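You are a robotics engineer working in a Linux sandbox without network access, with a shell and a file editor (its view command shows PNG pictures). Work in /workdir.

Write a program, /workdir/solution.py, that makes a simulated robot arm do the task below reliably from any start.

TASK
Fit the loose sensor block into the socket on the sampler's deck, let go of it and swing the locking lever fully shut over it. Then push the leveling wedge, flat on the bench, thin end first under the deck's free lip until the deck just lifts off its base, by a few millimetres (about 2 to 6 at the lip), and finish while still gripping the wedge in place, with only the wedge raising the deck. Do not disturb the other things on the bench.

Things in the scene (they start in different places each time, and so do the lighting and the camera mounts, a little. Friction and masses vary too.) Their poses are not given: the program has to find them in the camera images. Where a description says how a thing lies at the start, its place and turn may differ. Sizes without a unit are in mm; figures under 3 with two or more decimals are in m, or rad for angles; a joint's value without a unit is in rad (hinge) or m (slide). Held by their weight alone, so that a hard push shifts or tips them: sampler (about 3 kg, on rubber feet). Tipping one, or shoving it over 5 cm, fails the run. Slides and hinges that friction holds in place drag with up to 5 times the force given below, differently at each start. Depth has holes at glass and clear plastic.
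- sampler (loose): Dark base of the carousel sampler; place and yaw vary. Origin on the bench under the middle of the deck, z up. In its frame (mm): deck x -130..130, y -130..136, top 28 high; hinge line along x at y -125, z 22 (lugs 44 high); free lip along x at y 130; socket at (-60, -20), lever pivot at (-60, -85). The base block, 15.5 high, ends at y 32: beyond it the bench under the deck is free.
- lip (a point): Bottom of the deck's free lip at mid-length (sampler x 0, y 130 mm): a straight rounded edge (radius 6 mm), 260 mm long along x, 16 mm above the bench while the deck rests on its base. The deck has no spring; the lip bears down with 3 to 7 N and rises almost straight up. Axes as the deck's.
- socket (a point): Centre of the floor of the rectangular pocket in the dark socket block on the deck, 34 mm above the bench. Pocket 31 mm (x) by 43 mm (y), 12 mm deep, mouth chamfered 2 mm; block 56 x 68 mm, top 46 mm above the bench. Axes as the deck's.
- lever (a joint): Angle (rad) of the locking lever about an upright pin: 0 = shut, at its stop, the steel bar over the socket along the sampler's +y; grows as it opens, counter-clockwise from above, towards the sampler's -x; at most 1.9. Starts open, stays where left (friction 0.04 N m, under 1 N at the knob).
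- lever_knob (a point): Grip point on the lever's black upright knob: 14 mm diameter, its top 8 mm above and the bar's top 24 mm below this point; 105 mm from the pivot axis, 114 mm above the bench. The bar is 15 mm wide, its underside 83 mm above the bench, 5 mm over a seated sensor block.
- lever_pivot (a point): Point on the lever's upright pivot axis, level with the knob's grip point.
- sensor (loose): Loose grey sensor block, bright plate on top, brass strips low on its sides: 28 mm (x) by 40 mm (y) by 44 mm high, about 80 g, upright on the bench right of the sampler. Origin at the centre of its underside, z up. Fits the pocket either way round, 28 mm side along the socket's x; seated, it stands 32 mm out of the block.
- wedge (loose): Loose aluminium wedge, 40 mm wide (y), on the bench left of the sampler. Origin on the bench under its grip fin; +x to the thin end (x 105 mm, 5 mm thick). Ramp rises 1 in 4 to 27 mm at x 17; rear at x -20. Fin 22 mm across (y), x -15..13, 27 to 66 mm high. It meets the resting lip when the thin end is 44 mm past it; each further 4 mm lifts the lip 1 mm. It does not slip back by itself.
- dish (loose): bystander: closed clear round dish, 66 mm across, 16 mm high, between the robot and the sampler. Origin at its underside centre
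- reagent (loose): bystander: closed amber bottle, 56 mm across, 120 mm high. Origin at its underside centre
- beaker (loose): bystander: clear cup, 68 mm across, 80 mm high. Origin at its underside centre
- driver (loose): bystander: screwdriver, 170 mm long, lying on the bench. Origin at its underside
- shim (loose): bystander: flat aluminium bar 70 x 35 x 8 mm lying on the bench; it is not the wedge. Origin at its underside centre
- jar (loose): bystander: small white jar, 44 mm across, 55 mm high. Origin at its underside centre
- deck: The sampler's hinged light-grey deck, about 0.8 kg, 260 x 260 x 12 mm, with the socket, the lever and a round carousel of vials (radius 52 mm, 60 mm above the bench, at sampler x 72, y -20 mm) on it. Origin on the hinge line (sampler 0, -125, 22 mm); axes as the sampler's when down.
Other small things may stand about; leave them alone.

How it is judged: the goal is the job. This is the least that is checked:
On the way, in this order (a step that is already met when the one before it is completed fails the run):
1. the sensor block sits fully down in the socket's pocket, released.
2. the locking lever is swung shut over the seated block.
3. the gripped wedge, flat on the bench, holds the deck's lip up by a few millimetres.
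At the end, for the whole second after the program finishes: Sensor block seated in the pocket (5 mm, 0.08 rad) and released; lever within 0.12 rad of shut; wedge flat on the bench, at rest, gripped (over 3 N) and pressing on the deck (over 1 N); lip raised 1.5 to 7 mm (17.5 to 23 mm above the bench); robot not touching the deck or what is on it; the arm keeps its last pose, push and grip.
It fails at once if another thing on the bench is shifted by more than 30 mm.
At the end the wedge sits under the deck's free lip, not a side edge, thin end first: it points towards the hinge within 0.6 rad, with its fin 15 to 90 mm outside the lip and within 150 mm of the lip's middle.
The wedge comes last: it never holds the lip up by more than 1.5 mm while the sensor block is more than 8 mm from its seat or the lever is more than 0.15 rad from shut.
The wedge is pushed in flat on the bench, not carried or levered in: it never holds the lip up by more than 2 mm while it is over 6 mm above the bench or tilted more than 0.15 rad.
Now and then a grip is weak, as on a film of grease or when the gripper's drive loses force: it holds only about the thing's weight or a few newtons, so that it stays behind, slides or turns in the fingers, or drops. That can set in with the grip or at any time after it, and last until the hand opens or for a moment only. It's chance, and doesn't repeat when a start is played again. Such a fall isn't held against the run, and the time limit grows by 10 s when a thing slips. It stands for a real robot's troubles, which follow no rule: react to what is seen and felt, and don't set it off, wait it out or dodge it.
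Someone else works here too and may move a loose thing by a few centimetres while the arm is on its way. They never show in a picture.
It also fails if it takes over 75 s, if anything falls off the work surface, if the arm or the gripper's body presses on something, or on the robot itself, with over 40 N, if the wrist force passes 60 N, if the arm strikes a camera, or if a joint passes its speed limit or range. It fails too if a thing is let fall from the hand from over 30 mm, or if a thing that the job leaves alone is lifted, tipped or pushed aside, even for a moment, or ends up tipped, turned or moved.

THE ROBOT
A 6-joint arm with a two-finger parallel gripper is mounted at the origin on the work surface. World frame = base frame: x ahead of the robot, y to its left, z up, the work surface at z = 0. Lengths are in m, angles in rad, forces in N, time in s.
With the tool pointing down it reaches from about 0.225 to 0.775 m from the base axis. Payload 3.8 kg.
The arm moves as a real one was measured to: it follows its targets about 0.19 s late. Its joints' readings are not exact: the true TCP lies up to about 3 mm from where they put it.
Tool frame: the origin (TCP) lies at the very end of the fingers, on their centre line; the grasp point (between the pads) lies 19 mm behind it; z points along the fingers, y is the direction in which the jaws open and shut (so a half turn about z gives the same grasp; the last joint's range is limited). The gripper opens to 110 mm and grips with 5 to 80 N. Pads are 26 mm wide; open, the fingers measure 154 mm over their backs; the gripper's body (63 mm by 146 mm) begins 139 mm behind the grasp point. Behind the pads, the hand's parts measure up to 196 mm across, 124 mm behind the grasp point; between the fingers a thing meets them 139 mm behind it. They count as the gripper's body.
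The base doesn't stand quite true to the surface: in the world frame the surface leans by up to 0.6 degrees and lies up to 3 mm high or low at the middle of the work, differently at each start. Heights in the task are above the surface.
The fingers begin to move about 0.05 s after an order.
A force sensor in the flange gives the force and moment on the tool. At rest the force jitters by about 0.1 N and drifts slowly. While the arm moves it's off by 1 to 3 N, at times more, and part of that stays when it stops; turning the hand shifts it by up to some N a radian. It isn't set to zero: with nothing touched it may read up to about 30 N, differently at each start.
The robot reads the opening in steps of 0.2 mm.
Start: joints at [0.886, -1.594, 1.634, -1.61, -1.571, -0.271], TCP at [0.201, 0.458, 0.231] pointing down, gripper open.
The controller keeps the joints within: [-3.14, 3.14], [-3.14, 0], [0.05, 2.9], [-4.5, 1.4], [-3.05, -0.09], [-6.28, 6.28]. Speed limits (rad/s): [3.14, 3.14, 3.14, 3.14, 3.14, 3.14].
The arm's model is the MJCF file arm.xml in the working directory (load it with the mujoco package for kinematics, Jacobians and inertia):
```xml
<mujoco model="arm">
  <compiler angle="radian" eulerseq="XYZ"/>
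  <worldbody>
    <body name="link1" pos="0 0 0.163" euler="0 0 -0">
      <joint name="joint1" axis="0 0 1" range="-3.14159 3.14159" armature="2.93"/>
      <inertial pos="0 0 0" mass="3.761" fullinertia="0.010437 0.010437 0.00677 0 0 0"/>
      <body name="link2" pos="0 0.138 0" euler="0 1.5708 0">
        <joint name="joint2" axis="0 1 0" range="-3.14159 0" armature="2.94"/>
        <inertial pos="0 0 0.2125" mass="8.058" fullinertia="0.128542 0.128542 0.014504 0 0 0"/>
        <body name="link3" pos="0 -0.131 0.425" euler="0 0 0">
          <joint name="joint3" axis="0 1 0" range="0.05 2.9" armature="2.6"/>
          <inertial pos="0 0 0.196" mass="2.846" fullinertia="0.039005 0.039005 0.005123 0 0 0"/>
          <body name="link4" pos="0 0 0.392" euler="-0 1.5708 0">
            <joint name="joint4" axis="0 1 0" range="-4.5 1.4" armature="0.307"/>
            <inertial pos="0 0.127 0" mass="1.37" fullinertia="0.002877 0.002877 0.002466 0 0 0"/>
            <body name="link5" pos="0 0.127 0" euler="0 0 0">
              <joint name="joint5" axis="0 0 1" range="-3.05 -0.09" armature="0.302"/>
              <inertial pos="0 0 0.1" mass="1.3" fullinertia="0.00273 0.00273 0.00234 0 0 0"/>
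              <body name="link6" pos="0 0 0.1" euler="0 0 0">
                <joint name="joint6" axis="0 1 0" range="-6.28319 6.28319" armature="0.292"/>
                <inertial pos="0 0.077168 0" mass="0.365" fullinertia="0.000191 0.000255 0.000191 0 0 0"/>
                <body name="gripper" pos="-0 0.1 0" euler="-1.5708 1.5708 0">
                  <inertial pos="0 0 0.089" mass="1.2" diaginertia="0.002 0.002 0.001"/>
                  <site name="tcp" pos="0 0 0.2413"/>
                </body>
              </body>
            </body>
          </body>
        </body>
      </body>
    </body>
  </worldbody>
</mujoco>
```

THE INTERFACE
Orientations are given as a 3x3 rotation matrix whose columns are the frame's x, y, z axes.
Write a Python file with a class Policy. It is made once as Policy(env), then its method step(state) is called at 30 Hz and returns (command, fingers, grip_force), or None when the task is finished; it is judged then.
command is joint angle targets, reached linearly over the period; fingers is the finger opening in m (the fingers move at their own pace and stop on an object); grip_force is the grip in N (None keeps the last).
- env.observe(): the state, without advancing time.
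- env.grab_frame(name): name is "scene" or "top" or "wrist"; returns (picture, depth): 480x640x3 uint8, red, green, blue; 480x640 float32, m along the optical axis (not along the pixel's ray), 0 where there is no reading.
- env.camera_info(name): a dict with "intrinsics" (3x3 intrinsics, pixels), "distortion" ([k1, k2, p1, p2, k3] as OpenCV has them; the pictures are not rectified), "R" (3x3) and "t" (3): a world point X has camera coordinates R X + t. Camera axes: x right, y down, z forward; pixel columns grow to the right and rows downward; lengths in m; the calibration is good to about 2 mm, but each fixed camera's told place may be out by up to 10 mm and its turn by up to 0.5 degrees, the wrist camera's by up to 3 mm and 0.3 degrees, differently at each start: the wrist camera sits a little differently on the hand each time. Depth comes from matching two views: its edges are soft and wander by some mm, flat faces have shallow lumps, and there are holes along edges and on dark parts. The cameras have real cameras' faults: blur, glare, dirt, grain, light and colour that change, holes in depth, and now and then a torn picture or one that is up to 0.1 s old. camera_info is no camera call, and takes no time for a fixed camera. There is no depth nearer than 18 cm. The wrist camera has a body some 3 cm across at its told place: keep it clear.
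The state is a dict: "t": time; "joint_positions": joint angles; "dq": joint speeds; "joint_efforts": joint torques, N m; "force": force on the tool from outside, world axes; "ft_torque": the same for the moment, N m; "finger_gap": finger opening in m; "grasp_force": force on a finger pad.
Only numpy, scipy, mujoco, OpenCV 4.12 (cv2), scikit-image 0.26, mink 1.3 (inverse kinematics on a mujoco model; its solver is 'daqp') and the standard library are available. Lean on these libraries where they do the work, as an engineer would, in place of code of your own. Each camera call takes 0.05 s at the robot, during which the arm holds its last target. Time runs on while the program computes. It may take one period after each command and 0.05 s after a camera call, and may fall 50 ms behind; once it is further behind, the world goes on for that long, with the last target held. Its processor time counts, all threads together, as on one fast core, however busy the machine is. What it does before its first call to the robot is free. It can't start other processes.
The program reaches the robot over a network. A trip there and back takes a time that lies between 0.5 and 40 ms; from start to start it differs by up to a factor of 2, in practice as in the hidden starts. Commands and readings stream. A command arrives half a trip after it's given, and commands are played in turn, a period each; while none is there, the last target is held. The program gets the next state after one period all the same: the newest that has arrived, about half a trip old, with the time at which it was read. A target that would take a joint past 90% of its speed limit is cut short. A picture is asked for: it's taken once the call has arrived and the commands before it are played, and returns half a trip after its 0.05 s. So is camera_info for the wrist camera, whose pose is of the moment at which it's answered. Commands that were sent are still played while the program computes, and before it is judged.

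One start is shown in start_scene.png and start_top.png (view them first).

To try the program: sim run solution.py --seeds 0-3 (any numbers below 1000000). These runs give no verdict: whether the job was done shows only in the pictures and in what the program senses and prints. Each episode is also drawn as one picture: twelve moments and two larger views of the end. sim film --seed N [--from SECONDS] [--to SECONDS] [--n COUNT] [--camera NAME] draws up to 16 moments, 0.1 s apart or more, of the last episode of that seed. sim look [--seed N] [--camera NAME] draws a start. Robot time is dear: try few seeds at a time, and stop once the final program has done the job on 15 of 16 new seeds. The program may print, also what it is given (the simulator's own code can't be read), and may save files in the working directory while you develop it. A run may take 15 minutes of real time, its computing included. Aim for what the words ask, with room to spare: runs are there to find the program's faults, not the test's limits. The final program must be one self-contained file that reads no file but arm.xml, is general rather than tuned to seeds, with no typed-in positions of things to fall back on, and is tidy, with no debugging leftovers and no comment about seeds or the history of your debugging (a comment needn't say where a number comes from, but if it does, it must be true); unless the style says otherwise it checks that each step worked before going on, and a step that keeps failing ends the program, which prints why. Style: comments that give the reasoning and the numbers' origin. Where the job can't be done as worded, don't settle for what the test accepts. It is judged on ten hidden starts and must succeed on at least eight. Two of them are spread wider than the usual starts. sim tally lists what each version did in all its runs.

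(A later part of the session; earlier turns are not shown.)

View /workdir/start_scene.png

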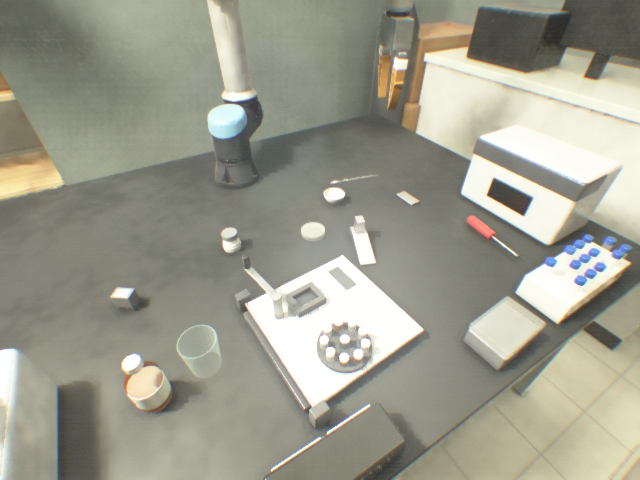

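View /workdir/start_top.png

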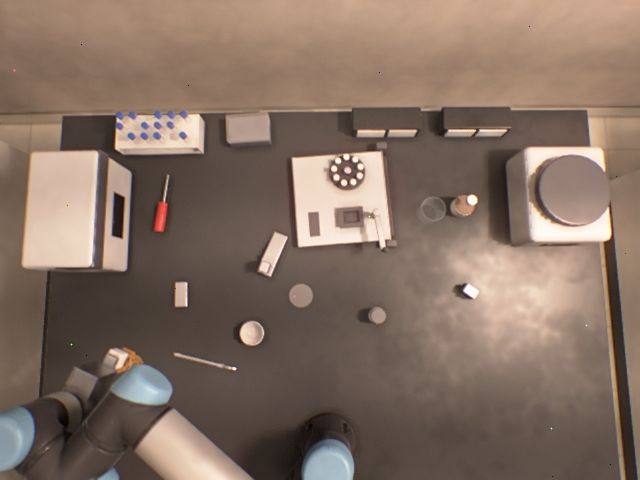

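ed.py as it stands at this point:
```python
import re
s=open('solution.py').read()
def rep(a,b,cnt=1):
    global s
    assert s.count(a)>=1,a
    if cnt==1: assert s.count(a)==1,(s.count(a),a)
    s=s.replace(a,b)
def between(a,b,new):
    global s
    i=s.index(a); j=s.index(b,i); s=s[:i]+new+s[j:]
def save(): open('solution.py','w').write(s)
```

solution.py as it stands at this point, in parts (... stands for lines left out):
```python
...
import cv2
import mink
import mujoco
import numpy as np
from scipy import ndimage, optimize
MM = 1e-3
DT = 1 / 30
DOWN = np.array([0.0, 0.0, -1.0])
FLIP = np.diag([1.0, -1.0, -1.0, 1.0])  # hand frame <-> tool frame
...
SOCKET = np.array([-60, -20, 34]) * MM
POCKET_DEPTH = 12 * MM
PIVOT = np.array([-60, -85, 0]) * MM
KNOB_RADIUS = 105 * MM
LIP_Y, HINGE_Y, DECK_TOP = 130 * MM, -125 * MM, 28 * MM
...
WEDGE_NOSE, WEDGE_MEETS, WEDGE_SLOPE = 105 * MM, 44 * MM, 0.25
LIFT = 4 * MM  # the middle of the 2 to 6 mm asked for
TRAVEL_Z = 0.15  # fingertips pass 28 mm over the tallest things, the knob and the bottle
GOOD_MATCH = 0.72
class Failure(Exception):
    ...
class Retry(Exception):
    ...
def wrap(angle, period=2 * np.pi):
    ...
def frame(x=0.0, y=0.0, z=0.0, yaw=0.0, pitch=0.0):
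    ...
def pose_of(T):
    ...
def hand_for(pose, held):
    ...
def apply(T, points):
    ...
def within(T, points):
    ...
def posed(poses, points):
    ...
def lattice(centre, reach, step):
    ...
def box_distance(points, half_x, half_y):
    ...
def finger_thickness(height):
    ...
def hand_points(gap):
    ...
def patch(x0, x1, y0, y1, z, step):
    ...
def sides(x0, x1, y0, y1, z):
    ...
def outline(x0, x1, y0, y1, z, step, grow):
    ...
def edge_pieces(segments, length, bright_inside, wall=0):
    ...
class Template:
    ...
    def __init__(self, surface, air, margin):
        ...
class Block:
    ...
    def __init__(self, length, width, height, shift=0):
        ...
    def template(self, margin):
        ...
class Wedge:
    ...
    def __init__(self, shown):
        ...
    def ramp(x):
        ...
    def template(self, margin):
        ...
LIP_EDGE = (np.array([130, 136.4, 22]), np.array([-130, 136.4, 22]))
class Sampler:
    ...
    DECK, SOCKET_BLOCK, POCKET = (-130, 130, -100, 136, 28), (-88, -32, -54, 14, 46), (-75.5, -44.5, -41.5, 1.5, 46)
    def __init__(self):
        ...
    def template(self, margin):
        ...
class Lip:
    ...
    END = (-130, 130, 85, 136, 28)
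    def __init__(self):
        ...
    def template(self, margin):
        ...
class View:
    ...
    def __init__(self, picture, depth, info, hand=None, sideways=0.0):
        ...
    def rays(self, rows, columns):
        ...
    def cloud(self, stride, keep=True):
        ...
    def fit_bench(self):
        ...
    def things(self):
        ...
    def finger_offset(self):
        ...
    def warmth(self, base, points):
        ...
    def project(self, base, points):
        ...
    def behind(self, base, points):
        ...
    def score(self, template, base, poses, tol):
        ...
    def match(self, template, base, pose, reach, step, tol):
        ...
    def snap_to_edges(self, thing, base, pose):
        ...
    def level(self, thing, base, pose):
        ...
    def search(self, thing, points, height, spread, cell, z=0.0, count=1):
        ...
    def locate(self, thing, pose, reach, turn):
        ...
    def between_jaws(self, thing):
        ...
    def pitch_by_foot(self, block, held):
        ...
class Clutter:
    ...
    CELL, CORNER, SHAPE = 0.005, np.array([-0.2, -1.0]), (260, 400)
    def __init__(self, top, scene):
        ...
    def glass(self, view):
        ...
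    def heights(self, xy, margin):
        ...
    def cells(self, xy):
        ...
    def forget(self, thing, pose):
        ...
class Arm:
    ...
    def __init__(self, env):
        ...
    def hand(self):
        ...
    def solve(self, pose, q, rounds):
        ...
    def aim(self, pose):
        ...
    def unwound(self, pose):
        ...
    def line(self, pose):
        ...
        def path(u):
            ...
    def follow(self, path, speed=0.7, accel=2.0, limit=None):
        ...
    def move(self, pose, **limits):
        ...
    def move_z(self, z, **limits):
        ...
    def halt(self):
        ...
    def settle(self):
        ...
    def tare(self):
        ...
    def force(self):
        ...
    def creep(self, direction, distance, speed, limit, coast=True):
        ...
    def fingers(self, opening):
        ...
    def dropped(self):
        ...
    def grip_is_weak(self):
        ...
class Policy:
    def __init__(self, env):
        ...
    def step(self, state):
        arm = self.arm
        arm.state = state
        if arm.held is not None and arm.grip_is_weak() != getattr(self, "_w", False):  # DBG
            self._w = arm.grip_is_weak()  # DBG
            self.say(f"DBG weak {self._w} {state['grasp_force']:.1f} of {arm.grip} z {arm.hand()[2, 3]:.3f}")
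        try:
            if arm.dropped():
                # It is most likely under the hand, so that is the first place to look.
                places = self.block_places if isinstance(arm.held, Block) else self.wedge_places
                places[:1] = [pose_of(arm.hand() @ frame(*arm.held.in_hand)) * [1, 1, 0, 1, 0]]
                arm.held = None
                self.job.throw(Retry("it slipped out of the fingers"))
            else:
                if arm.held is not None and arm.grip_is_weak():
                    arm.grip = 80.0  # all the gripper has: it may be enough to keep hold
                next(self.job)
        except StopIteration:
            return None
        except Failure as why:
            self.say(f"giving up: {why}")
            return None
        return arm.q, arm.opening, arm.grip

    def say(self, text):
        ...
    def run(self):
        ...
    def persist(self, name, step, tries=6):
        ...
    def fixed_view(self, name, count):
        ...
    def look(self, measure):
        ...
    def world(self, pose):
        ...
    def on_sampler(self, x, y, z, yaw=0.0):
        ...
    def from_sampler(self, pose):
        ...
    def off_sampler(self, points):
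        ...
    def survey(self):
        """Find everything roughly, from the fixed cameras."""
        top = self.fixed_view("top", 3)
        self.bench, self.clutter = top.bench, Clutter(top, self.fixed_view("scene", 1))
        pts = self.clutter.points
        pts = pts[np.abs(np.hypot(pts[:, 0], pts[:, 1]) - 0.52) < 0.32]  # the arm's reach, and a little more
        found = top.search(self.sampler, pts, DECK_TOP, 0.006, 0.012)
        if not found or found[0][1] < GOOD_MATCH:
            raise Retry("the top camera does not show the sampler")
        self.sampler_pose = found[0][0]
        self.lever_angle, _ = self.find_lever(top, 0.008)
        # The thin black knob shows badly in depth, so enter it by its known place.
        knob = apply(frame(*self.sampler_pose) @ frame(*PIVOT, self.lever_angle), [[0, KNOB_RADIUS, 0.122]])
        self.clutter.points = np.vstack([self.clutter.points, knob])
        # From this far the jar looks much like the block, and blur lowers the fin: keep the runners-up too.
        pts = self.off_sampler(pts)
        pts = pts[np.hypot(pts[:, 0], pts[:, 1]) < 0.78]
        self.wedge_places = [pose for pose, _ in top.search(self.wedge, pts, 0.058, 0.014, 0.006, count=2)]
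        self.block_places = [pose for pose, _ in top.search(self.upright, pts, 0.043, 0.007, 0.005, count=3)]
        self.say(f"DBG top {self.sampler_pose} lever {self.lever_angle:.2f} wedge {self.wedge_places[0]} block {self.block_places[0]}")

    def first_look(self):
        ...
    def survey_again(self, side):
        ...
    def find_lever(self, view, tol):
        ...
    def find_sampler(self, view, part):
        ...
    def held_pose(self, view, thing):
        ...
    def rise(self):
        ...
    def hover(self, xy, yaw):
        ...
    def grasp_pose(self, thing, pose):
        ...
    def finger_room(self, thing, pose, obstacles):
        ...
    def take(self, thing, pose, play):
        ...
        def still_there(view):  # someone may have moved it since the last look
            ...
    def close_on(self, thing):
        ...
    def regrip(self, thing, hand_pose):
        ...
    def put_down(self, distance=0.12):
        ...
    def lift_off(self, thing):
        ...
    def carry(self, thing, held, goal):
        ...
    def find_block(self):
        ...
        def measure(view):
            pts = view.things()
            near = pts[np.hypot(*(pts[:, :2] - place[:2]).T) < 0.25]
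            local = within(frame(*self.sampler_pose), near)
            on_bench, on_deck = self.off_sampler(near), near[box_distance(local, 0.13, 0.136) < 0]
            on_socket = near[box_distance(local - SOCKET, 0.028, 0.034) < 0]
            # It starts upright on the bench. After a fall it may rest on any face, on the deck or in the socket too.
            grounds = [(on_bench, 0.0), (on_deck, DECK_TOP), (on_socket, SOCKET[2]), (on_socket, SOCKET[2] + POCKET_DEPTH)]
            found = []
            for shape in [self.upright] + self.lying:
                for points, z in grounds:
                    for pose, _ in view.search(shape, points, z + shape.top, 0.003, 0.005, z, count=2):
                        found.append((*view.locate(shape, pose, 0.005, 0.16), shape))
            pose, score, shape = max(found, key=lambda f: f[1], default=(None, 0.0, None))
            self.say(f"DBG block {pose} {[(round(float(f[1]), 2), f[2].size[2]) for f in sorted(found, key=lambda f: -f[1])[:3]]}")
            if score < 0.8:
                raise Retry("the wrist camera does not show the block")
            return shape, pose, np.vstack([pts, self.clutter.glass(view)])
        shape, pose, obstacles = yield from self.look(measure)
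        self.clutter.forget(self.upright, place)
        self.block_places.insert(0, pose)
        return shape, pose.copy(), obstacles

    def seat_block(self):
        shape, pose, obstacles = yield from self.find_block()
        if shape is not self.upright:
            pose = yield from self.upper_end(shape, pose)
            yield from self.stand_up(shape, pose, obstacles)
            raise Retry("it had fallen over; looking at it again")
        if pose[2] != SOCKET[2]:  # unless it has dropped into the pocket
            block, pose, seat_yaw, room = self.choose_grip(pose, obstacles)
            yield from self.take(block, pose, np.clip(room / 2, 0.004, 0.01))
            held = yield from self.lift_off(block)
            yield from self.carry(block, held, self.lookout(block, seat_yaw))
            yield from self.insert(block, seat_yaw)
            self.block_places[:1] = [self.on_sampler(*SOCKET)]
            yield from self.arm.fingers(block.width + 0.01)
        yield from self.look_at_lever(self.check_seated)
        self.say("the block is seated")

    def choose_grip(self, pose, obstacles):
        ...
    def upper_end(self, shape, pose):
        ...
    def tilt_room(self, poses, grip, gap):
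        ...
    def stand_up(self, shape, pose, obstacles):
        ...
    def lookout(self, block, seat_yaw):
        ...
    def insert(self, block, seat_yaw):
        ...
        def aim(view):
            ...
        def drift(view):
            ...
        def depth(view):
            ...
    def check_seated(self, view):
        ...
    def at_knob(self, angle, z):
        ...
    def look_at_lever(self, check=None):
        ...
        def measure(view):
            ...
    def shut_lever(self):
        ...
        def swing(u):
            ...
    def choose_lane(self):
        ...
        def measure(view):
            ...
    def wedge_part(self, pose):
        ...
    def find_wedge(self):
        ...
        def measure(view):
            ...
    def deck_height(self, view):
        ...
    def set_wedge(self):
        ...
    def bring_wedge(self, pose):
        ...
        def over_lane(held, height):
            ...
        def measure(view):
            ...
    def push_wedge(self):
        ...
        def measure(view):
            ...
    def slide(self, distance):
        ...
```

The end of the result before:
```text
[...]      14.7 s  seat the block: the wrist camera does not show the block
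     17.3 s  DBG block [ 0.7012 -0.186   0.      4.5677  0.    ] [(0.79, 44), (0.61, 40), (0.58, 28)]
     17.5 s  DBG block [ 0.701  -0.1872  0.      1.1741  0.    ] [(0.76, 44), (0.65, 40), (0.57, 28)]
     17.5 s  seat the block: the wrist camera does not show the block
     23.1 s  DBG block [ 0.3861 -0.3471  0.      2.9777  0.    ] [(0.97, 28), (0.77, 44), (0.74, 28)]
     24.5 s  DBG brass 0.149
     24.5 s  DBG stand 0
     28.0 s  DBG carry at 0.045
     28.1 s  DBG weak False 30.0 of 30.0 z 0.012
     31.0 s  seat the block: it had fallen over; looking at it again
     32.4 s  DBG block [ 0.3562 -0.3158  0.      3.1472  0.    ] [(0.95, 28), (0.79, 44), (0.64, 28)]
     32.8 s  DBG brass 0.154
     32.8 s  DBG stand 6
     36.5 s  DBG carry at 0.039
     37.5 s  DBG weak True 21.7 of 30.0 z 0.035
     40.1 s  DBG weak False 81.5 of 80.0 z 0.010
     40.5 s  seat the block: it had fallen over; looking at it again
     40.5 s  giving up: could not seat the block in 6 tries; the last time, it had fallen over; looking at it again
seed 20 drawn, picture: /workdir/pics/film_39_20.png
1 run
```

```bash
cd /workdir; cat > e10.py <<'E'
from ed import *
between("            found = []\n            for shape in [self.upright]","    def seat_block",'''            found = [(*view.locate(shape, pose, 0.005, 0.16), shape) for shape in [self.upright] + self.lying for points, z in grounds
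                     for pose, _ in view.search(shape, points, z + shape.top, 0.003, 0.005, z, count=2)]
            found = [f for f in found if f[0][2] > 0 or len(self.off_sampler(f[0][None, :3]))]
            self.say(f"DBG block {[(f[0][:2], round(float(f[1]), 2), f[2].size[2]) for f in sorted(found, key=lambda f: -f[1])[:2]]}")
            pose, score, shape = max(found, key=lambda f: f[1], default=(None, 0.0, None))
            # The block scores about 0.9 and other things under 0.8; so may the block, if a finger half hides it.
            aside = score > GOOD_MATCH and np.hypot(*(pose[:2] - place[:2])) > 0.03
            if score < 0.82 and not aside:
                raise Retry("the wrist camera does not show the block")
            return shape, pose, score, np.vstack([pts, self.clutter.glass(view)])
        shape, pose, score, obstacles = yield from self.look(measure)
        self.block_places.insert(0, pose)
        if score < 0.82:
            raise Retry("something that may be the block needs a closer look")
        self.clutter.forget(self.upright, place)
        return shape, pose.copy(), obstacles

''')
rep("""                # It is most likely under the hand, so that is the first place to look.
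""","""                # Look for it under the hand first, then where the fingers will have hidden the bench.
""")
rep("""                places[:1] = [pose_of(arm.hand() @ frame(*arm.held.in_hand)) * [1, 1, 0, 1, 0]]
""","""                under = pose_of(arm.hand() @ frame(*arm.held.in_hand)) * [1, 1, 0, 1, 0]
                places[:] = [under, under - [min(0.1, max(np.hypot(*under[:2]) - 0.35, 0)), 0, 0, 0, 0]]
""")
rep("tries=6","tries=10")
rep("count=3)]","count=3)\n                             if len(self.off_sampler(pose[None, :3]))]")
rep("wedge {self.wedge_places[0]} block {self.block_places[0]}","wedge {self.wedge_places[:1]} block {self.block_places[:1]}")
save()
E
python e10.py; wc solution.py; sed -n '1,330p' solution.py
```

```bash
cd /workdir; sed -n '330,720p' solution.py
```

```text
 1260  8494 66607 solution.py
"""Seat the sensor block, shut the lever over it, and wedge the deck up.

The top camera says roughly where things are. The wrist camera then measures each
thing just before it is touched: a depth match finds it, and the picture's edges
place it to some tenths of a millimetre. A held thing is measured in the same
picture as its goal, so the errors of the camera's mount and of the joints cancel.

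A pose is (x, y, z, yaw, pitch) in m and rad. The hand's frame is the tool's turned
over, so that z is up: x runs along the pads, away from the wrist camera, and y
across the jaws. Shapes are written in mm, as the task gives them.
"""
import cv2
import mink
import mujoco
import numpy as np
from scipy import ndimage, optimize

MM = 1e-3
DT = 1 / 30
DOWN = np.array([0.0, 0.0, -1.0])
FLIP = np.diag([1.0, -1.0, -1.0, 1.0])  # hand frame <-> tool frame

# From the task, in the sampler's frame.
SOCKET = np.array([-60, -20, 34]) * MM
POCKET_DEPTH = 12 * MM
PIVOT = np.array([-60, -85, 0]) * MM
KNOB_RADIUS = 105 * MM
LIP_Y, HINGE_Y, DECK_TOP = 130 * MM, -125 * MM, 28 * MM
# The wedge's thin end is 105 mm ahead of its origin, meets the lip 44 mm in, and lifts 1 in 4.
WEDGE_NOSE, WEDGE_MEETS, WEDGE_SLOPE = 105 * MM, 44 * MM, 0.25
LIFT = 4 * MM  # the middle of the 2 to 6 mm asked for

TRAVEL_Z = 0.15  # fingertips pass 28 mm over the tallest things, the knob and the bottle
GOOD_MATCH = 0.72


class Failure(Exception):
    """A step keeps failing: the program ends and prints why."""


class Retry(Exception):
    """This try at a step went wrong: look again and start the step over."""


# ---------------------------------------------------------------- geometry

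def wrap(angle, period=2 * np.pi):
    return (angle + period / 2) % period - period / 2


def frame(x=0.0, y=0.0, z=0.0, yaw=0.0, pitch=0.0):
    """The 4x4 transform of a pose: turned about z, then about its own y."""
    c, s, cp, sp = np.cos(yaw), np.sin(yaw), np.cos(pitch), np.sin(pitch)
    return np.array([[c * cp, -s, c * sp, x], [s * cp, c, s * sp, y], [-sp, 0, cp, z], [0, 0, 0, 1]])


def pose_of(T):
    return np.array([*T[:3, 3], np.arctan2(-T[0, 1], T[1, 1]), np.arctan2(-T[2, 0], T[2, 2])])


def hand_for(pose, held):
    """The hand's pose that puts a thing, held at `held`, at `pose`."""
    return pose_of(frame(*pose) @ np.linalg.inv(frame(*held)))


def apply(T, points):
    return np.asarray(points) @ T[:3, :3].T + T[:3, 3]


def within(T, points):
    """The points as seen from frame T."""
    return apply(np.linalg.inv(T), points)


def posed(poses, points):
    """The points placed at each of many poses: (poses, points, 3)."""
    x, y, z, yaw, pitch = np.asarray(poses, np.float32).T[:, :, None]
    px, py, pz = np.asarray(points, np.float32).T
    ahead, up = np.cos(pitch) * px + np.sin(pitch) * pz, np.cos(pitch) * pz - np.sin(pitch) * px
    c, s = np.cos(yaw), np.sin(yaw)
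    return np.stack([x + c * ahead - s * py, y + s * ahead + c * py, z + up], -1)


def lattice(centre, reach, step):
    axes = [c + np.arange(-round(r / s), round(r / s) + 1) * s for c, r, s in zip(centre, reach, step)]
    return np.stack(np.meshgrid(*axes, indexing="ij"), -1).reshape(-1, len(axes))


def box_distance(points, half_x, half_y):
    """Distance in plan from each point to a centred rectangle, negative inside it."""
    x, y = np.abs(points[..., 0]) - half_x, np.abs(points[..., 1]) - half_y
    return np.hypot(x.clip(0), y.clip(0)) + np.minimum(np.maximum(x, y), 0)


def finger_thickness(height):
    """A finger's thickness at a height over its tip, as measured in the wrist camera's picture."""
    return np.clip(5 * MM + 0.45 * height, 5 * MM, 44 * MM)


def hand_points(gap):
    """Points on the outside of the fingers, the gripper's body and the wrist camera, in the hand's frame."""
    fingers = [[x, side * (gap / 2 + finger_thickness(z)), z]
               for x in (-0.014, 0.014) for side in (-1, 1) for z in np.arange(0, 0.15, 0.02)]
    body = lattice((0, 0, 0.2), (0.032, 0.073, 0.042), (0.064 / 2, 0.073 / 2, 0.042))  # from the task
    camera = lattice((-0.08, 0, 0.222), (0.02, 0.04, 0.02), (0.02, 0.02, 0.02))
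    return np.vstack([fingers, body, camera])


# ---------------------------------------------------------------- shapes (mm)

def patch(x0, x1, y0, y1, z, step):
    """A grid of points on a rectangle; z is a height or a function of x."""
    x, y = np.meshgrid(np.linspace(x0, x1, round((x1 - x0) / step) + 1), np.linspace(y0, y1, round((y1 - y0) / step) + 1))
    return np.column_stack([x.ravel(), y.ravel(), z(x.ravel()) if callable(z) else np.full(x.size, z)])


def sides(x0, x1, y0, y1, z):
    """A rectangle's sides, anticlockwise: -y, +x, +y, -x."""
    corners = [np.array([x, y, z(x) if callable(z) else z], float) for x, y in ((x0, y0), (x1, y0), (x1, y1), (x0, y1))]
    return list(zip(corners, corners[1:] + corners[:1]))


def outline(x0, x1, y0, y1, z, step, grow):
    return np.vstack([np.linspace(a, b, max(2, round(np.linalg.norm(b - a) / step)), endpoint=False)
                      for a, b in sides(x0 - grow, x1 + grow, y0 - grow, y1 + grow, z)])


def edge_pieces(segments, length, bright_inside, wall=0):
    """Cut anticlockwise edges into pieces: centre, span along it, direction from bright to dark, and its wall.

    The wall is the outward direction and the height of a side face of the same shade as the top.
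    """
    pieces = []
    for a, b in segments:
        along = (b - a) / np.linalg.norm(b - a)
        a, b = a + 2 * along, b - 2 * along  # blur rounds the corners
        n = max(2, round(np.linalg.norm(b - a) / length))
        out = np.array([along[1], -along[0], 0]) / np.hypot(*along[:2])
        dark = out if bright_inside else -out
        # Edges show about 0.4 mm to their bright side, as measured in the wrist camera's pictures.
        pieces += [[(a + (b - a) * (i + 0.5) / n - 0.4 * dark) * MM, (b - a) / n * MM, dark, out + [0, 0, wall * MM]] for i in range(n)]
    return pieces


class Template:
    """What depth should show of a thing: points on its top faces and points in the air beside them.

    Both keep a margin from the edges, where depth is soft. Each group of points counts equally.
    """

    def __init__(self, surface, air, margin):
        groups = surface + air
        self.points = (np.vstack(groups) * MM).astype(np.float32)
        self.weight = np.concatenate([np.full(len(g), 1 / len(g) / len(groups), np.float32) for g in groups])
        self.n_surface = sum(map(len, surface))
        self.margin = margin * MM


class Block:
    """The sensor block resting with these sizes along x, y and z; the jaws close along y, `shift` mm off its middle."""
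    turn_step = 0.04  # moves a corner by about 1 mm
    grip = 30.0

    def __init__(self, length, width, height, shift=0):
        self.size = (length, width, height)
        self.width, self.top = width * MM, height * MM
        self.tip = min(17, height - 18) * MM  # at 17, the fingertips stay 5 mm over the socket when the block is 12 mm in
        self.in_hand = np.array([-shift * MM, 0, -self.tip, 0, 0])
        self.rough, self.fine = self.template(5), self.template(2)
        # The top face may be brighter or darker than its ground. The plate lies 4 mm inside it, as measured in the pictures.
        face = sides(-length / 2, length / 2, -width / 2, width / 2, height)
        plate = sides(4 - length / 2, length / 2 - 4, 4 - width / 2, width / 2 - 4, height) if height == 44 else []
        self.edges = np.array(edge_pieces(plate, 4, True) + edge_pieces(face, 8, True) + edge_pieces(face, 8, False))
        self.flats = patch(6 - length / 2, length / 2 - 5, 6 - width / 2, width / 2 - 6, height, 2) * MM
        self.sole = patch(-length / 2, length / 2, -width / 2, width / 2, 0, 12) * MM

    def template(self, margin):
        a, b, h = self.size
        face, step = (-a / 2, a / 2, -b / 2, b / 2, h), 2 * margin
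        top = np.vstack([outline(*face, step, -margin), patch(-a / 5, a / 5, -b / 5, b / 5, h, step)])
        return Template([top], [outline(*face, step, margin)], margin)


class Wedge:
    """The wedge, of which the ramp is in view up to x = `shown`."""
    grip = 40.0  # the fin is short and most of the wedge hangs out in front of it
    width, top = 22 * MM, 66 * MM
    tip = 35 * MM  # the pads cover most of the fin and stay 8 mm over the ramp
    in_hand = np.array([0, 0, -tip, np.pi, 0])  # the wrist camera rides over the thin end, where it sees the lip

    def __init__(self, shown):
        self.shown, self.turn_step = shown, 1.5 / shown
        self.rough, self.fine = self.template(5), self.template(2)
        right, nose, left, _ = sides(17, shown, -20, 20, self.ramp)
        flanks = sides(-20, 17, -20, 20, 27)[::2]
        self.edges = np.array(edge_pieces([right, left] + flanks + [nose] * (shown == 105), 8, True))
        self.flats = np.vstack([patch(-11, 8, -6, 6, 66, 2), patch(22, shown - 4, -15, 15, self.ramp, 4)]) * MM
        self.sole = patch(-20, 105, -20, 20, 0, 15) * MM

    @staticmethod
    def ramp(x):
        return 5 + (105 - x) * WEDGE_SLOPE

    def template(self, margin):
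        fin, step = (-15, 13, -11, 11, 66), 2.5 * margin
        flanks = np.vstack([patch(17, min(85, self.shown), y, y, self.ramp, step) for y in (-20 - margin, 20 + margin)])
        return Template([outline(*fin, step, -margin), patch(21, self.shown - 4, margin - 20, 20 - margin, self.ramp, 2 * step)],
                        [outline(*fin, step, margin), flanks], margin)


# The lip is round, so seen from above its outline lies level with its axis, 22 mm high.
LIP_EDGE = (np.array([130, 136.4, 22]), np.array([-130, 136.4, 22]))


class Sampler:
    turn_step = 0.012
    DECK, SOCKET_BLOCK, POCKET = (-130, 130, -100, 136, 28), (-88, -32, -54, 14, 46), (-75.5, -44.5, -41.5, 1.5, 46)

    def __init__(self):
        self.rough, self.fine = self.template(8), self.template(2.5)
        # The edges nearest the socket; the deck's side and its lip give the turn.
        self.edges = np.array(edge_pieces([sides(*self.DECK)[3], LIP_EDGE], 20, True) + edge_pieces(sides(*self.POCKET), 8, False)
                              + edge_pieces(sides(*self.SOCKET_BLOCK), 8, False, wall=18))
        self.bar = Template([patch(-5, 5, 15, 90, 90, 5)], [np.vstack([patch(x, x, 20, 90, 90, 5) for x in (-10, 10)])], 2.5)

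    def template(self, margin):
        step = 2.5 * margin
        inner, outer = (outline(*self.DECK, 4 * step, grow) for grow in (-margin, margin))
        return Template([inner[inner[:, 1] > -90], patch(-110, 110, 45, 115, 28, 35), outline(*self.SOCKET_BLOCK, step, -min(margin, 6))],
                        [outer[outer[:, 1] > -90], outline(*self.SOCKET_BLOCK, step, margin)], margin)


class Lip:
    """The deck's free end: all that the wrist camera sees of the sampler from over the wedge."""
    turn_step = 0.012
    END = (-130, 130, 85, 136, 28)

    def __init__(self):
        self.rough, self.fine = self.template(8), self.template(2.5)
        self.edges = np.array(edge_pieces(sides(*self.END)[1::2] + [LIP_EDGE], 12, True))

    def template(self, margin):
        inner, outer = (outline(*self.END, 8, grow) for grow in (-margin - 1, margin))
        return Template([inner], [outer[outer[:, 1] > 90]], margin)


# ---------------------------------------------------------------- seeing

class View:
    """One rectified picture with its depth, and the bench as this view sees it.

    `bench` takes points given with heights over the bench to the world. Fitting it in
    each view takes out the bench's lean and most of the camera's error in height.
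    """

    def __init__(self, picture, depth, info, hand=None, sideways=0.0):
        K, distortion = np.asarray(info["intrinsics"], float), np.asarray(info["distortion"], float)
        maps = cv2.initUndistortRectifyMap(K, distortion, None, K, depth.shape[::-1], cv2.CV_32FC1)
        self.picture = cv2.remap(picture, *maps, cv2.INTER_LINEAR)
        self.grey = cv2.GaussianBlur(cv2.cvtColor(self.picture, cv2.COLOR_RGB2GRAY).astype(np.float32), (0, 0), 0.7)
        self.depth = cv2.remap(cv2.medianBlur(depth, 3), *maps, cv2.INTER_NEAREST)  # the median fills one-pixel holes
        R, t = np.asarray(info["R"], float), np.asarray(info["t"], float)
        if hand is not None:
            t = t + R @ hand[:3, 1] * sideways  # the wrist camera's known error across the jaws
        self.eye, self.P, self.unproject = -R.T @ t, K @ np.column_stack([R, t]), np.linalg.inv(K @ R)
        self.hand = hand
        self.bench = self.fit_bench()

    def rays(self, rows, columns):
        return np.column_stack([columns, rows, np.ones(len(rows))]) @ self.unproject.T

    def cloud(self, stride, keep=True):
        rows, columns = (i * stride for i in np.nonzero(((self.depth > 0) & keep)[::stride, ::stride]))
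        return self.eye + self.rays(rows, columns) * self.depth[rows, columns, None]

    def fit_bench(self):
        pts = self.cloud(6)
        pts = pts[(np.abs(pts[:, 2]) < 0.025) & (pts[:, 0] > 0.1)]
        if len(pts) < 100:
            raise Retry("the camera does not show the bench")
        A = np.column_stack([pts[:, :2], np.ones(len(pts))])
        plane = np.array([0, 0, np.percentile(pts[:, 2], 10)])
        for band in (0.010, 0.006, 0.004, 0.003):
            on = np.abs(A @ plane - pts[:, 2]) < band
            plane = np.linalg.lstsq(A[on], pts[on, 2], rcond=None)[0]
        bench = np.eye(4)
        bench[2, [0, 1, 3]] = plane
        return bench

    def things(self):
        """Points of whatever stands on the bench, with heights over it; the fingers are left out."""
        steep = cv2.morphologyEx(self.depth, cv2.MORPH_GRADIENT, np.ones((3, 3))) > 0.02  # smeared between two surfaces
        pts = self.cloud(2, ~steep)
        pts = within(self.bench, pts[within(self.hand, pts)[:, 2] < -0.015])
        return pts[pts[:, 2] > 0.005]

    def finger_offset(self):
        """Where the middle of the wide open jaws appears across the hand: the camera's error that way."""
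        x, y, z = within(self.hand, self.cloud(1)).T
        pads = y[(np.abs(x) < 0.008) & (np.abs(np.abs(y) - 0.055) < 0.008) & (z > 0.015) & (z < 0.04)]
        left, right = pads[pads > 0], pads[pads < 0]
        return (np.median(left) + np.median(right)) / 2 if min(len(left), len(right)) > 50 else 0.0

    def warmth(self, base, points):
        """How much redder than blue the picture is at the points: high on brass, near 0 on grey."""
        u, v, _ = self.project(base, points[None])
        red, _, blue = cv2.remap(self.picture, u, v, cv2.INTER_LINEAR)[0].mean(0)
        return (red - blue) / (red + blue + 1)

    def project(self, base, points):
        P = (self.P @ base).astype(np.float32)
        h = points.astype(np.float32, copy=False) @ P[:, :3].T + P[:, 3]
        return h[..., 0] / h[..., 2], h[..., 1] / h[..., 2], h[..., 2]

    def behind(self, base, points):
        """How far behind each point (an m x n x 3 array) the seen surface lies, and whether one is seen."""
        u, v, z = self.project(base, points)
        depth = cv2.remap(self.depth, u, v, cv2.INTER_NEAREST)
        return depth - z, depth > 0

    def score(self, template, base, poses, tol):
        """Agreement with depth, 0 to 1, of each pose. Points that are hidden or in holes count about half."""
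        scores, n = [], template.n_surface
        for i in range(0, len(poses), 1000):
            r, seen = self.behind(base, posed(poses[i:i + 1000], template.points))
            r /= np.float32(tol)
            solid = np.where(seen[:, :n] & (r[:, :n] > -3), 1 / (1 + (r[:, :n] ** 2) ** 2), 0.4)
            air = np.where(seen[:, n:] & (r[:, n:] > -2), np.clip(r[:, n:] - 0.3, 0, 1), 0.6)
            scores.append(solid @ template.weight[:n] + air @ template.weight[n:])
        return np.concatenate(scores)
```

```text
        return np.concatenate(scores)

    def match(self, template, base, pose, reach, step, tol):
        """The best pose of a lattice and its score. The margins make the peak flat, so take its middle."""
        poses = lattice(pose, reach, step)
        s = self.score(template, base, poses, tol)
        near = (np.abs(poses - poses[s.argmax()]) < 3.1 * np.asarray(step)).all(1)
        weight = np.exp((s - s.max()) / 0.01) * near
        return weight @ poses / weight.sum(), s.max()

    def snap_to_edges(self, thing, base, pose):
        """Shift and turn a pose, in its own plane, until the thing's edges lie on steps in brightness."""
        across = np.arange(-28, 29) / 4  # mm
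        centre, span, dark, wall = thing.edges.transpose(1, 0, 2).copy()
        # Where a wall faces the camera, the outline is at its foot.
        facing = ((within(base @ frame(*pose), self.eye) - centre)[:, :2] * wall[:, :2]).sum(1) > 0
        centre[:, 2] -= wall[:, 2] * facing
        pts = (centre[:, None] + np.linspace(-0.4, 0.4, 7)[:, None] * span[:, None])[:, :, None] + across[:, None] * MM * dark[:, None, None]
        u, v, _ = self.project(base @ frame(*pose), pts)
        profile = ndimage.map_coordinates(self.grey, [v, u], order=1, cval=np.nan).mean(1)
        fall = np.nan_to_num(-np.gradient(profile, across, axis=1)).clip(0)  # grey levels per mm
        r, seen = (a[0] for a in self.behind(base, posed([pose], thing.edges[:, 0])))
        fall[seen & (r < -0.008)] = 0  # hidden by something nearer
        # Strong edges count little more than weak ones. Grain and soft shadows stay under about 2.5 levels per mm.
        strength = fall / (fall + 8)

        # All edges vote together first, so that a shadow or a neighbouring edge can't win.
        A = np.column_stack([dark[:, :2], np.cross(centre / MM, dark)[:, 2]])  # a piece's move across itself
        scale = np.array([1, 1, thing.turn_step])
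        moves = lattice((0, 0, 0), 3.5 * scale, 0.5 * scale)
        index = np.clip(np.rint(4 * moves @ A.T).astype(int) + 28, 6, 50)
        rows = np.arange(len(A))
        best = (strength[rows, index].mean(1) - 0.001 * ((moves / scale) ** 2).sum(1)).argmax()

        # Then least squares on each piece's own peak within 1.5 mm of the vote.
        step = fall[rows[:, None], index[best, :, None] + np.arange(-6, 7)].argmax(1) - 6
        peak = index[best] + step
        ok = (fall[rows, peak] > 2.5) & (np.abs(step) < 6)
        if ok.sum() < 6:
            return pose
        weight = strength[rows, peak][ok]
        hold = np.diag(0.2 / scale)  # keeps any direction that no visible edge pins down
        A, b = np.vstack([A[ok] * weight[:, None], hold]), np.r_[across[peak[ok]] * weight, hold @ moves[best]]
        move = optimize.least_squares(lambda d: A @ d - b, moves[best], loss="soft_l1", f_scale=0.3, x_scale=scale).x
        return pose + np.r_[frame(*pose)[:3, :2] @ move[:2] * MM, move[2], 0]

    def level(self, thing, base, pose):
        """Correct a pose's height and pitch to the depth of the thing's flat faces."""
        pts = posed([pose], thing.flats)
        r, seen = (a[0] for a in self.behind(base, pts))
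        ok = seen & (np.abs(r) < 0.004)
        if ok.sum() < 20:
            return pose
        world = apply(base, pts[0, ok])
        world += (world - self.eye) * (r / self.project(base, pts)[2][0])[ok, None]
        local = within(base @ frame(*pose), world)
        rise = local[:, 2] - thing.flats[ok, 2]
        lift, slope = optimize.least_squares(lambda c: (c[0] + c[1] * local[:, 0] - rise) / MM, [0, 0], loss="soft_l1", f_scale=0.5).x
        # Pitch about the faces, so that they stay where they were found.
        z = thing.flats[:, 2].mean()
        return pose_of(frame(*pose) @ frame(z=z + lift, pitch=-slope) @ frame(z=-z))

    def search(self, thing, points, height, spread, cell, z=0.0, count=1):
        """The best few rough (pose, score) of a thing, tried at every turn wherever something has its height."""
        xy = np.unique(np.rint(points[np.abs(points[:, 2] - height) < spread, :2] / cell), axis=0) * cell
        if not len(xy):
            return []
        yaws = np.arange(0, 2 * np.pi, 7 * thing.turn_step)
        poses = np.zeros((len(xy) * len(yaws), 5))
        poses[:, :2], poses[:, 2], poses[:, 3] = np.repeat(xy, len(yaws), 0), z, np.tile(yaws, len(xy))
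        tol = 0.008 if self.hand is None else 0.004  # the fixed cameras' depth is twice as rough
        scores, found = self.score(thing.rough, self.bench, poses, tol), []
        while len(found) < count and scores.max() > 0:
            best = poses[scores.argmax()]
            found.append(self.match(thing.rough, self.bench, best, (0.009, 0.009, 0, 0.1, 0), (0.003, 0.003, 1, 0.025, 1), tol))
            scores[np.hypot(*(poses[:, :2] - best[:2]).T) < 0.04] = 0
        return sorted(found, key=lambda f: -f[1])

    def locate(self, thing, pose, reach, turn):
        """Pose and score of a thing that stands near `pose`, level with the bench."""
        coarse, t = thing.rough.margin, thing.turn_step
        pose, _ = self.match(thing.rough, self.bench, pose, (reach, reach, 0, turn, 0), (coarse, coarse, 1, 4 * t, 1), 0.005)
        for _ in range(2):
            pose, score = self.match(thing.fine, self.bench, pose, (0.006, 0.006, 0, 5 * t, 0), (0.0015, 0.0015, 1, t, 1), 0.003)
        return self.snap_to_edges(thing, self.bench, pose), score

    def between_jaws(self, thing):
        """Pose in the hand of the thing between the jaws, which may have slid or turned, and its score."""
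        pose, hand = thing.in_hand, self.hand
        best, score = self.match(thing.fine, hand, pose, (0.006, 0.004, 0.004, 0, 0), (0.001, 0.001, 0.001, 1, 1), 0.002)
        if score < GOOD_MATCH:
            far, _ = self.match(thing.rough, hand, pose - [0, 0, 0.006, 0, 0], (0.024, 0, 0.02, 0, 0.6), (0.003, 1, 0.002, 1, 0.05), 0.003)
            step = np.array([0.001, 0.001, 0.001, 1, thing.turn_step])
            far, far_score = self.match(thing.fine, hand, far, step * (6, 3, 3, 0, 3), step, 0.002)
            if far_score > score + 0.02:
                best, score = far, far_score
        best = self.level(thing, hand, best)
        best = self.snap_to_edges(thing, hand, best)
        return self.level(thing, hand, best), score

    def pitch_by_foot(self, block, held):
        """Correct a held block's pitch by where its foot stands out dark against the deck.

        Its top is too short for depth to give the pitch to better than about 0.03 rad, which is 1.3 mm at the foot.
        """
        length, width, _ = block.size
        across = np.arange(-20, 21) / 4  # mm
        # The foot's outline shows 0.7 mm inside the block, as measured in the pictures.
        foot = lattice((0.7 - length / 2, 0, 0), (5, width / 2 - 4, 0), (0.25, 1, 1)).reshape(len(across), -1, 3) * MM
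        u, v, _ = self.project(self.hand @ frame(*held), foot)
        fall = -np.gradient(cv2.remap(self.grey, u, v, cv2.INTER_LINEAR).mean(1), across)
        peak = (fall * np.exp(-(across / 4) ** 2)).argmax()
        if fall[peak] < 8 or abs(held[4]) > 0.2:  # lost in a shadow, or hidden under the top
            return held
        # A shadow can fool the outline, and lumps the depth; so they vote, along with "it hangs as it stood".
        pitch = np.median([held[4], held[4] - across[peak] * MM / block.top, 0.0])
        return pose_of(frame(*held) @ frame(z=block.top, pitch=pitch - held[4]) @ frame(z=-block.top))


class Clutter:
    """What stands on the bench, from the fixed cameras: points, and a height map for carrying things over."""
    CELL, CORNER, SHAPE = 0.005, np.array([-0.2, -1.0]), (260, 400)

    def __init__(self, top, scene):
        pts = within(top.bench, top.cloud(1))
        # Under 12 mm is the top camera's noise; over 140 mm is the arm, or the machines at the bench's ends.
        self.points = pts[(pts[:, 2] > 0.012) & (pts[:, 2] < 0.14) & (pts[:, 0] > 0.05)]
        # Glass leaves wide holes in depth. It may be anywhere along their rays that the scene camera can't see through.
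        holes = cv2.morphologyEx((top.depth == 0).astype(np.uint8), cv2.MORPH_OPEN, np.ones((6, 6)))
        rays = top.rays(*np.nonzero(holes))
        heights = np.arange(0.016, 0.1, 0.016)[:, None, None]
        glass = top.eye + rays * (heights - top.eye[2]) / rays[:, 2:]
        glass = glass[:, np.hypot(glass[0, :, 0], glass[0, :, 1]) < 0.9][:, :30000]
        if glass.size:
            r, seen = scene.behind(np.eye(4), glass)
            glass = glass[~(seen & (r > 0.015))]
        self.unseen = glass.reshape(-1, 3)  # what the wrist camera's depth would miss too

    def glass(self, view):
        """The glass as a wrist view narrows it down: near where the top camera had it, and not seen through."""
        pts = (self.unseen[::3] + lattice((0, 0, 0), (0.01, 0.01, 0), (0.01, 0.01, 1))[:, None])[:, :30000]
        if not pts.size:
            return self.unseen
        r, seen = view.behind(view.bench, pts)
        return pts[~seen | (np.abs(r) < 0.003)]

    def heights(self, xy, margin):
        pts = np.vstack([self.points, self.unseen])
        grid = np.zeros(self.SHAPE)
        np.maximum.at(grid, self.cells(pts), pts[:, 2])
        return ndimage.maximum_filter(grid, 2 * round(margin / self.CELL) + 1)[self.cells(xy)]

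    def cells(self, xy):
        index = np.clip(np.rint((xy[..., :2] - self.CORNER) / self.CELL).astype(int), 0, np.array(self.SHAPE) - 1)
        return index[..., 0], index[..., 1]

    def forget(self, thing, pose):
        """Drop the points of a thing that is to be moved; 15 mm covers the top camera's blur."""
        low, high = thing.sole.min(0), thing.sole.max(0)
        local = within(frame(*pose), self.points) - (low + high) / 2
        self.points = self.points[box_distance(local, *(high - low)[:2] / 2) > 0.015]


# ---------------------------------------------------------------- moving

class Arm:
    """Holds the targets. Its motions are generators that yield once per control period."""

    def __init__(self, env):
        self.config = mink.Configuration(mujoco.MjModel.from_xml_path("arm.xml"))
        self.task = mink.FrameTask("tcp", "site", position_cost=1.0, orientation_cost=1.0, lm_damping=1.0)
        self.state = env.observe()
        self.q = np.array(self.state["joint_positions"])
        self.pose = pose_of(self.hand())
        self.opening, self.grip = 0.11, 30.0
        self.held = None  # the thing in the fingers
        self.bias = np.array(self.state["force"])

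    def hand(self):
        """The hand's frame by the joint readings."""
        self.config.update(np.asarray(self.state["joint_positions"]))
        return self.config.get_transform_frame_to_world("tcp", "site").as_matrix() @ FLIP

    def solve(self, pose, q, rounds):
        self.task.set_target(mink.SE3.from_matrix(frame(*pose) @ FLIP))
        self.config.update(q)
        for _ in range(rounds):
            self.config.integrate_inplace(mink.solve_ik(self.config, [self.task], 1.0, "daqp", 1e-8), 1.0)
        return self.config.q.copy()

    def aim(self, pose):
        self.pose = np.array(pose, float)
        self.q = self.solve(self.pose, self.q, 2)

    def unwound(self, pose):
        """The pose with its yaw reached the short way, unless the last joint would near its limit."""
        pose = np.array(pose, float)
        turn = wrap(pose[3] - self.pose[3])
        last_joint = self.q[5] - turn + np.arctan2(pose[1], pose[0]) - np.arctan2(self.pose[1], self.pose[0])
        pose[3] = self.pose[3] + turn + (2 * np.pi * np.sign(last_joint) if abs(last_joint) > 5.5 else 0)
        return pose

    def line(self, pose):
        """The straight path to a pose, bent outwards where it would pass close to the base."""
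        a, b = self.pose.copy(), self.unwound(pose)
        inner = min(0.3, np.hypot(*a[:2]), np.hypot(*b[:2]))

        def path(u):
            p = a + u * (b - a)
            p[:2] *= max(1.0, inner / np.hypot(*p[:2]))
            return p
        return path

    def follow(self, path, speed=0.7, accel=2.0, limit=None):
        """Run along path(0..1) with minimum jerk, whose peak speed is 1.875 and peak acceleration 5.8."""
        poses, qs = np.array([path(u) for u in np.linspace(0, 1, 9)]), [self.q]
        for p in poses[1:]:
            qs.append(self.solve(p, qs[-1], 3))
        length = np.linalg.norm(np.diff(poses[:, :3], axis=0), axis=1).sum()
        turn = np.abs(np.diff(qs, axis=0)).max() * 8
        # 2.3 rad/s is three quarters of the joints' limit.
        seconds = max(1.875 * length / speed, np.sqrt(5.8 * length / accel), 1.875 * turn / 2.3, np.sqrt(5.8 * turn / 10), 0.1)
        n = int(np.ceil(seconds / DT))
        for u in np.arange(1, n + 1) / n:
            self.aim(path(u ** 3 * (10 - 15 * u + 6 * u * u)))
            yield
            if limit and np.linalg.norm(self.force()) > limit:
                self.halt()
                raise Retry("the hand met something on its way")

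    def move(self, pose, **limits):
        yield from self.follow(self.line(pose), **limits)

    def move_z(self, z, **limits):
        yield from self.move([*self.pose[:2], z, *self.pose[3:]], **limits)

    def halt(self):
        """Pull the target back to where the hand is: it runs 0.19 s ahead."""
        self.aim(self.unwound(pose_of(self.hand())))

    def settle(self):
        for _ in range(25):
            if np.abs(self.state["joint_positions"] - self.q).max() < 0.001:
                break
            yield

    def tare(self):
        """Zero the force at rest: it reads an offset that shifts with every move."""
        yield from self.settle()
        forces = []
        for _ in range(3):
            yield
            forces.append(self.state["force"])
        self.bias = np.mean(forces, axis=0)

    def force(self):
        return self.state["force"] - self.bias

    def creep(self, direction, distance, speed, limit, coast=True):
        """Go straight at a steady speed; stop and return True if the force against it passes the limit."""
        direction, start = np.asarray(direction, float), self.pose.copy()
        n = max(1, int(np.ceil(distance / speed / DT)))
        for i in range(1, n + (8 if coast else 0) + 1):  # the arm arrives some periods after its target
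            self.aim(start + np.r_[direction * distance * min(1, i / n), 0, 0])
            yield
            if -self.force() @ direction > limit:
                self.aim(start + np.r_[direction * ((self.hand()[:3, 3] - start[:3]) @ direction), 0, 0])
                return True
        return False

    def fingers(self, opening):
        """Move the fingers and wait until they stop."""
        self.opening, self.held = opening, None
        gaps = []
        while len(gaps) < 7 or (np.ptp(gaps[-3:]) > 0.3 * MM and len(gaps) < 60):
            yield
            gaps.append(self.state["finger_gap"])

    def dropped(self):
        """The soft pads give up to 4 mm under the full force; a gap 7 mm too narrow is empty."""
        return self.held is not None and self.state["finger_gap"] < self.held.width - 7 * MM

    def grip_is_weak(self):
        """A sound grip reads within a few percent of the force ordered."""
        return self.state["grasp_force"] < 0.85 * self.grip


# ---------------------------------------------------------------- the job

np.set_printoptions(suppress=True, precision=4)  # DBG


class Policy:
    def __init__(self, env):
        self.env = env
        self.sampler, self.lip = Sampler(), Lip()
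        self.wedge, self.wedge_rear = Wedge(105), Wedge(36)  # pushed home, it is hidden from x = 39 on
        # The ways to grip the standing block, the best first: across its narrow side leaves more room at the socket.
        self.grips = [Block(40, 28, 44, shift) for shift in (0, -9, 9)] + [Block(28, 40, 44, shift) for shift in (0, -6, 6)]
        self.upright, self.lying = self.grips[0], [Block(44, 40, 28), Block(44, 28, 40)]
        self.camera_error = None
        self.arm = Arm(env)
        self.home = self.arm.pose.copy()
        self.job = self.run()

    def step(self, state):
        arm = self.arm
        arm.state = state
        if arm.held is not None and arm.grip_is_weak() != getattr(self, "_w", False):  # DBG
            self._w = arm.grip_is_weak()  # DBG
            self.say(f"DBG weak {self._w} {state['grasp_force']:.1f} of {arm.grip} z {arm.hand()[2, 3]:.3f}")
        try:
            if arm.dropped():
                # Look for it under the hand first, then where the fingers will have hidden the bench.
                places = self.block_places if isinstance(arm.held, Block) else self.wedge_places
                under = pose_of(arm.hand() @ frame(*arm.held.in_hand)) * [1, 1, 0, 1, 0]
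                places[:] = [under, under - [min(0.1, max(np.hypot(*under[:2]) - 0.35, 0)), 0, 0, 0, 0]]
                arm.held = None
                self.job.throw(Retry("it slipped out of the fingers"))
            else:
                if arm.held is not None and arm.grip_is_weak():
                    arm.grip = 80.0  # all the gripper has: it may be enough to keep hold
                next(self.job)
        except StopIteration:
            return None
        except Failure as why:
            self.say(f"giving up: {why}")
            return None
        return arm.q, arm.opening, arm.grip

    def say(self, text):
        print(f"{self.arm.state['t']:5.1f} s  {text}")

    def run(self):
        yield from self.persist("find the things", self.first_look)
        yield from self.persist("seat the block", self.seat_block)
        yield from self.persist("shut the lever", self.shut_lever)
        yield from self.persist("look over the bench at the lip", self.choose_lane)
        yield from self.persist("wedge the deck", self.set_wedge)
        self.say("done")

    def persist(self, name, step, tries=10):
        for _ in range(tries):
            try:
                if self.arm.held is not None:
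                    yield from self.put_down()
                return (yield from step())
            except Retry as why:
                self.say(f"{name}: {why}")
                reason = why
        raise Failure(f"could not {name} in {tries} tries; the last time, {reason}")

    # ------------------------------------------------------------ looking

    def fixed_view(self, name, count):
        frames = [self.env.grab_frame(name) for _ in range(count)]
        # The median cuts the grain and outvotes a torn frame.
        return View(frames[-1][0], np.median([depth for _, depth in frames], axis=0), self.env.camera_info(name))

    def look(self, measure):
        """measure(view) of a wrist view taken at rest. A picture may be torn, so a second gets its chance."""
        yield from self.arm.settle()
        for last in (False, True):
            yield
            try:
                shot = (*self.env.grab_frame("wrist"), self.env.camera_info("wrist"), self.arm.hand())
                if self.camera_error is None:  # the first look is taken with the fingers wide open
                    self.camera_error = View(*shot).finger_offset()
                view = View(*shot, self.camera_error)
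                self.bench = view.bench
                return measure(view)
            except Retry:
                if last:
                    raise

    def world(self, pose):
        """A pose whose z is a height over the bench, in the world."""
        return np.r_[apply(self.bench, pose[:3]), pose[3:]]

    def on_sampler(self, x, y, z, yaw=0.0):
        return self.world(pose_of(frame(*self.sampler_pose) @ frame(x, y, z, yaw)))

    def from_sampler(self, pose):
        return pose_of(np.linalg.inv(frame(*self.sampler_pose)) @ frame(*pose))

    def off_sampler(self, points):
        """The points that are clear of the deck and of the hinge's lugs, which look like the block."""
        local = within(frame(*self.sampler_pose), points)
        return points[(box_distance(local, 0.135, 0.14) > 0) & (box_distance(local - [0, HINGE_Y, 0], 0.165, 0.018) > 0)]

    def survey(self):
```

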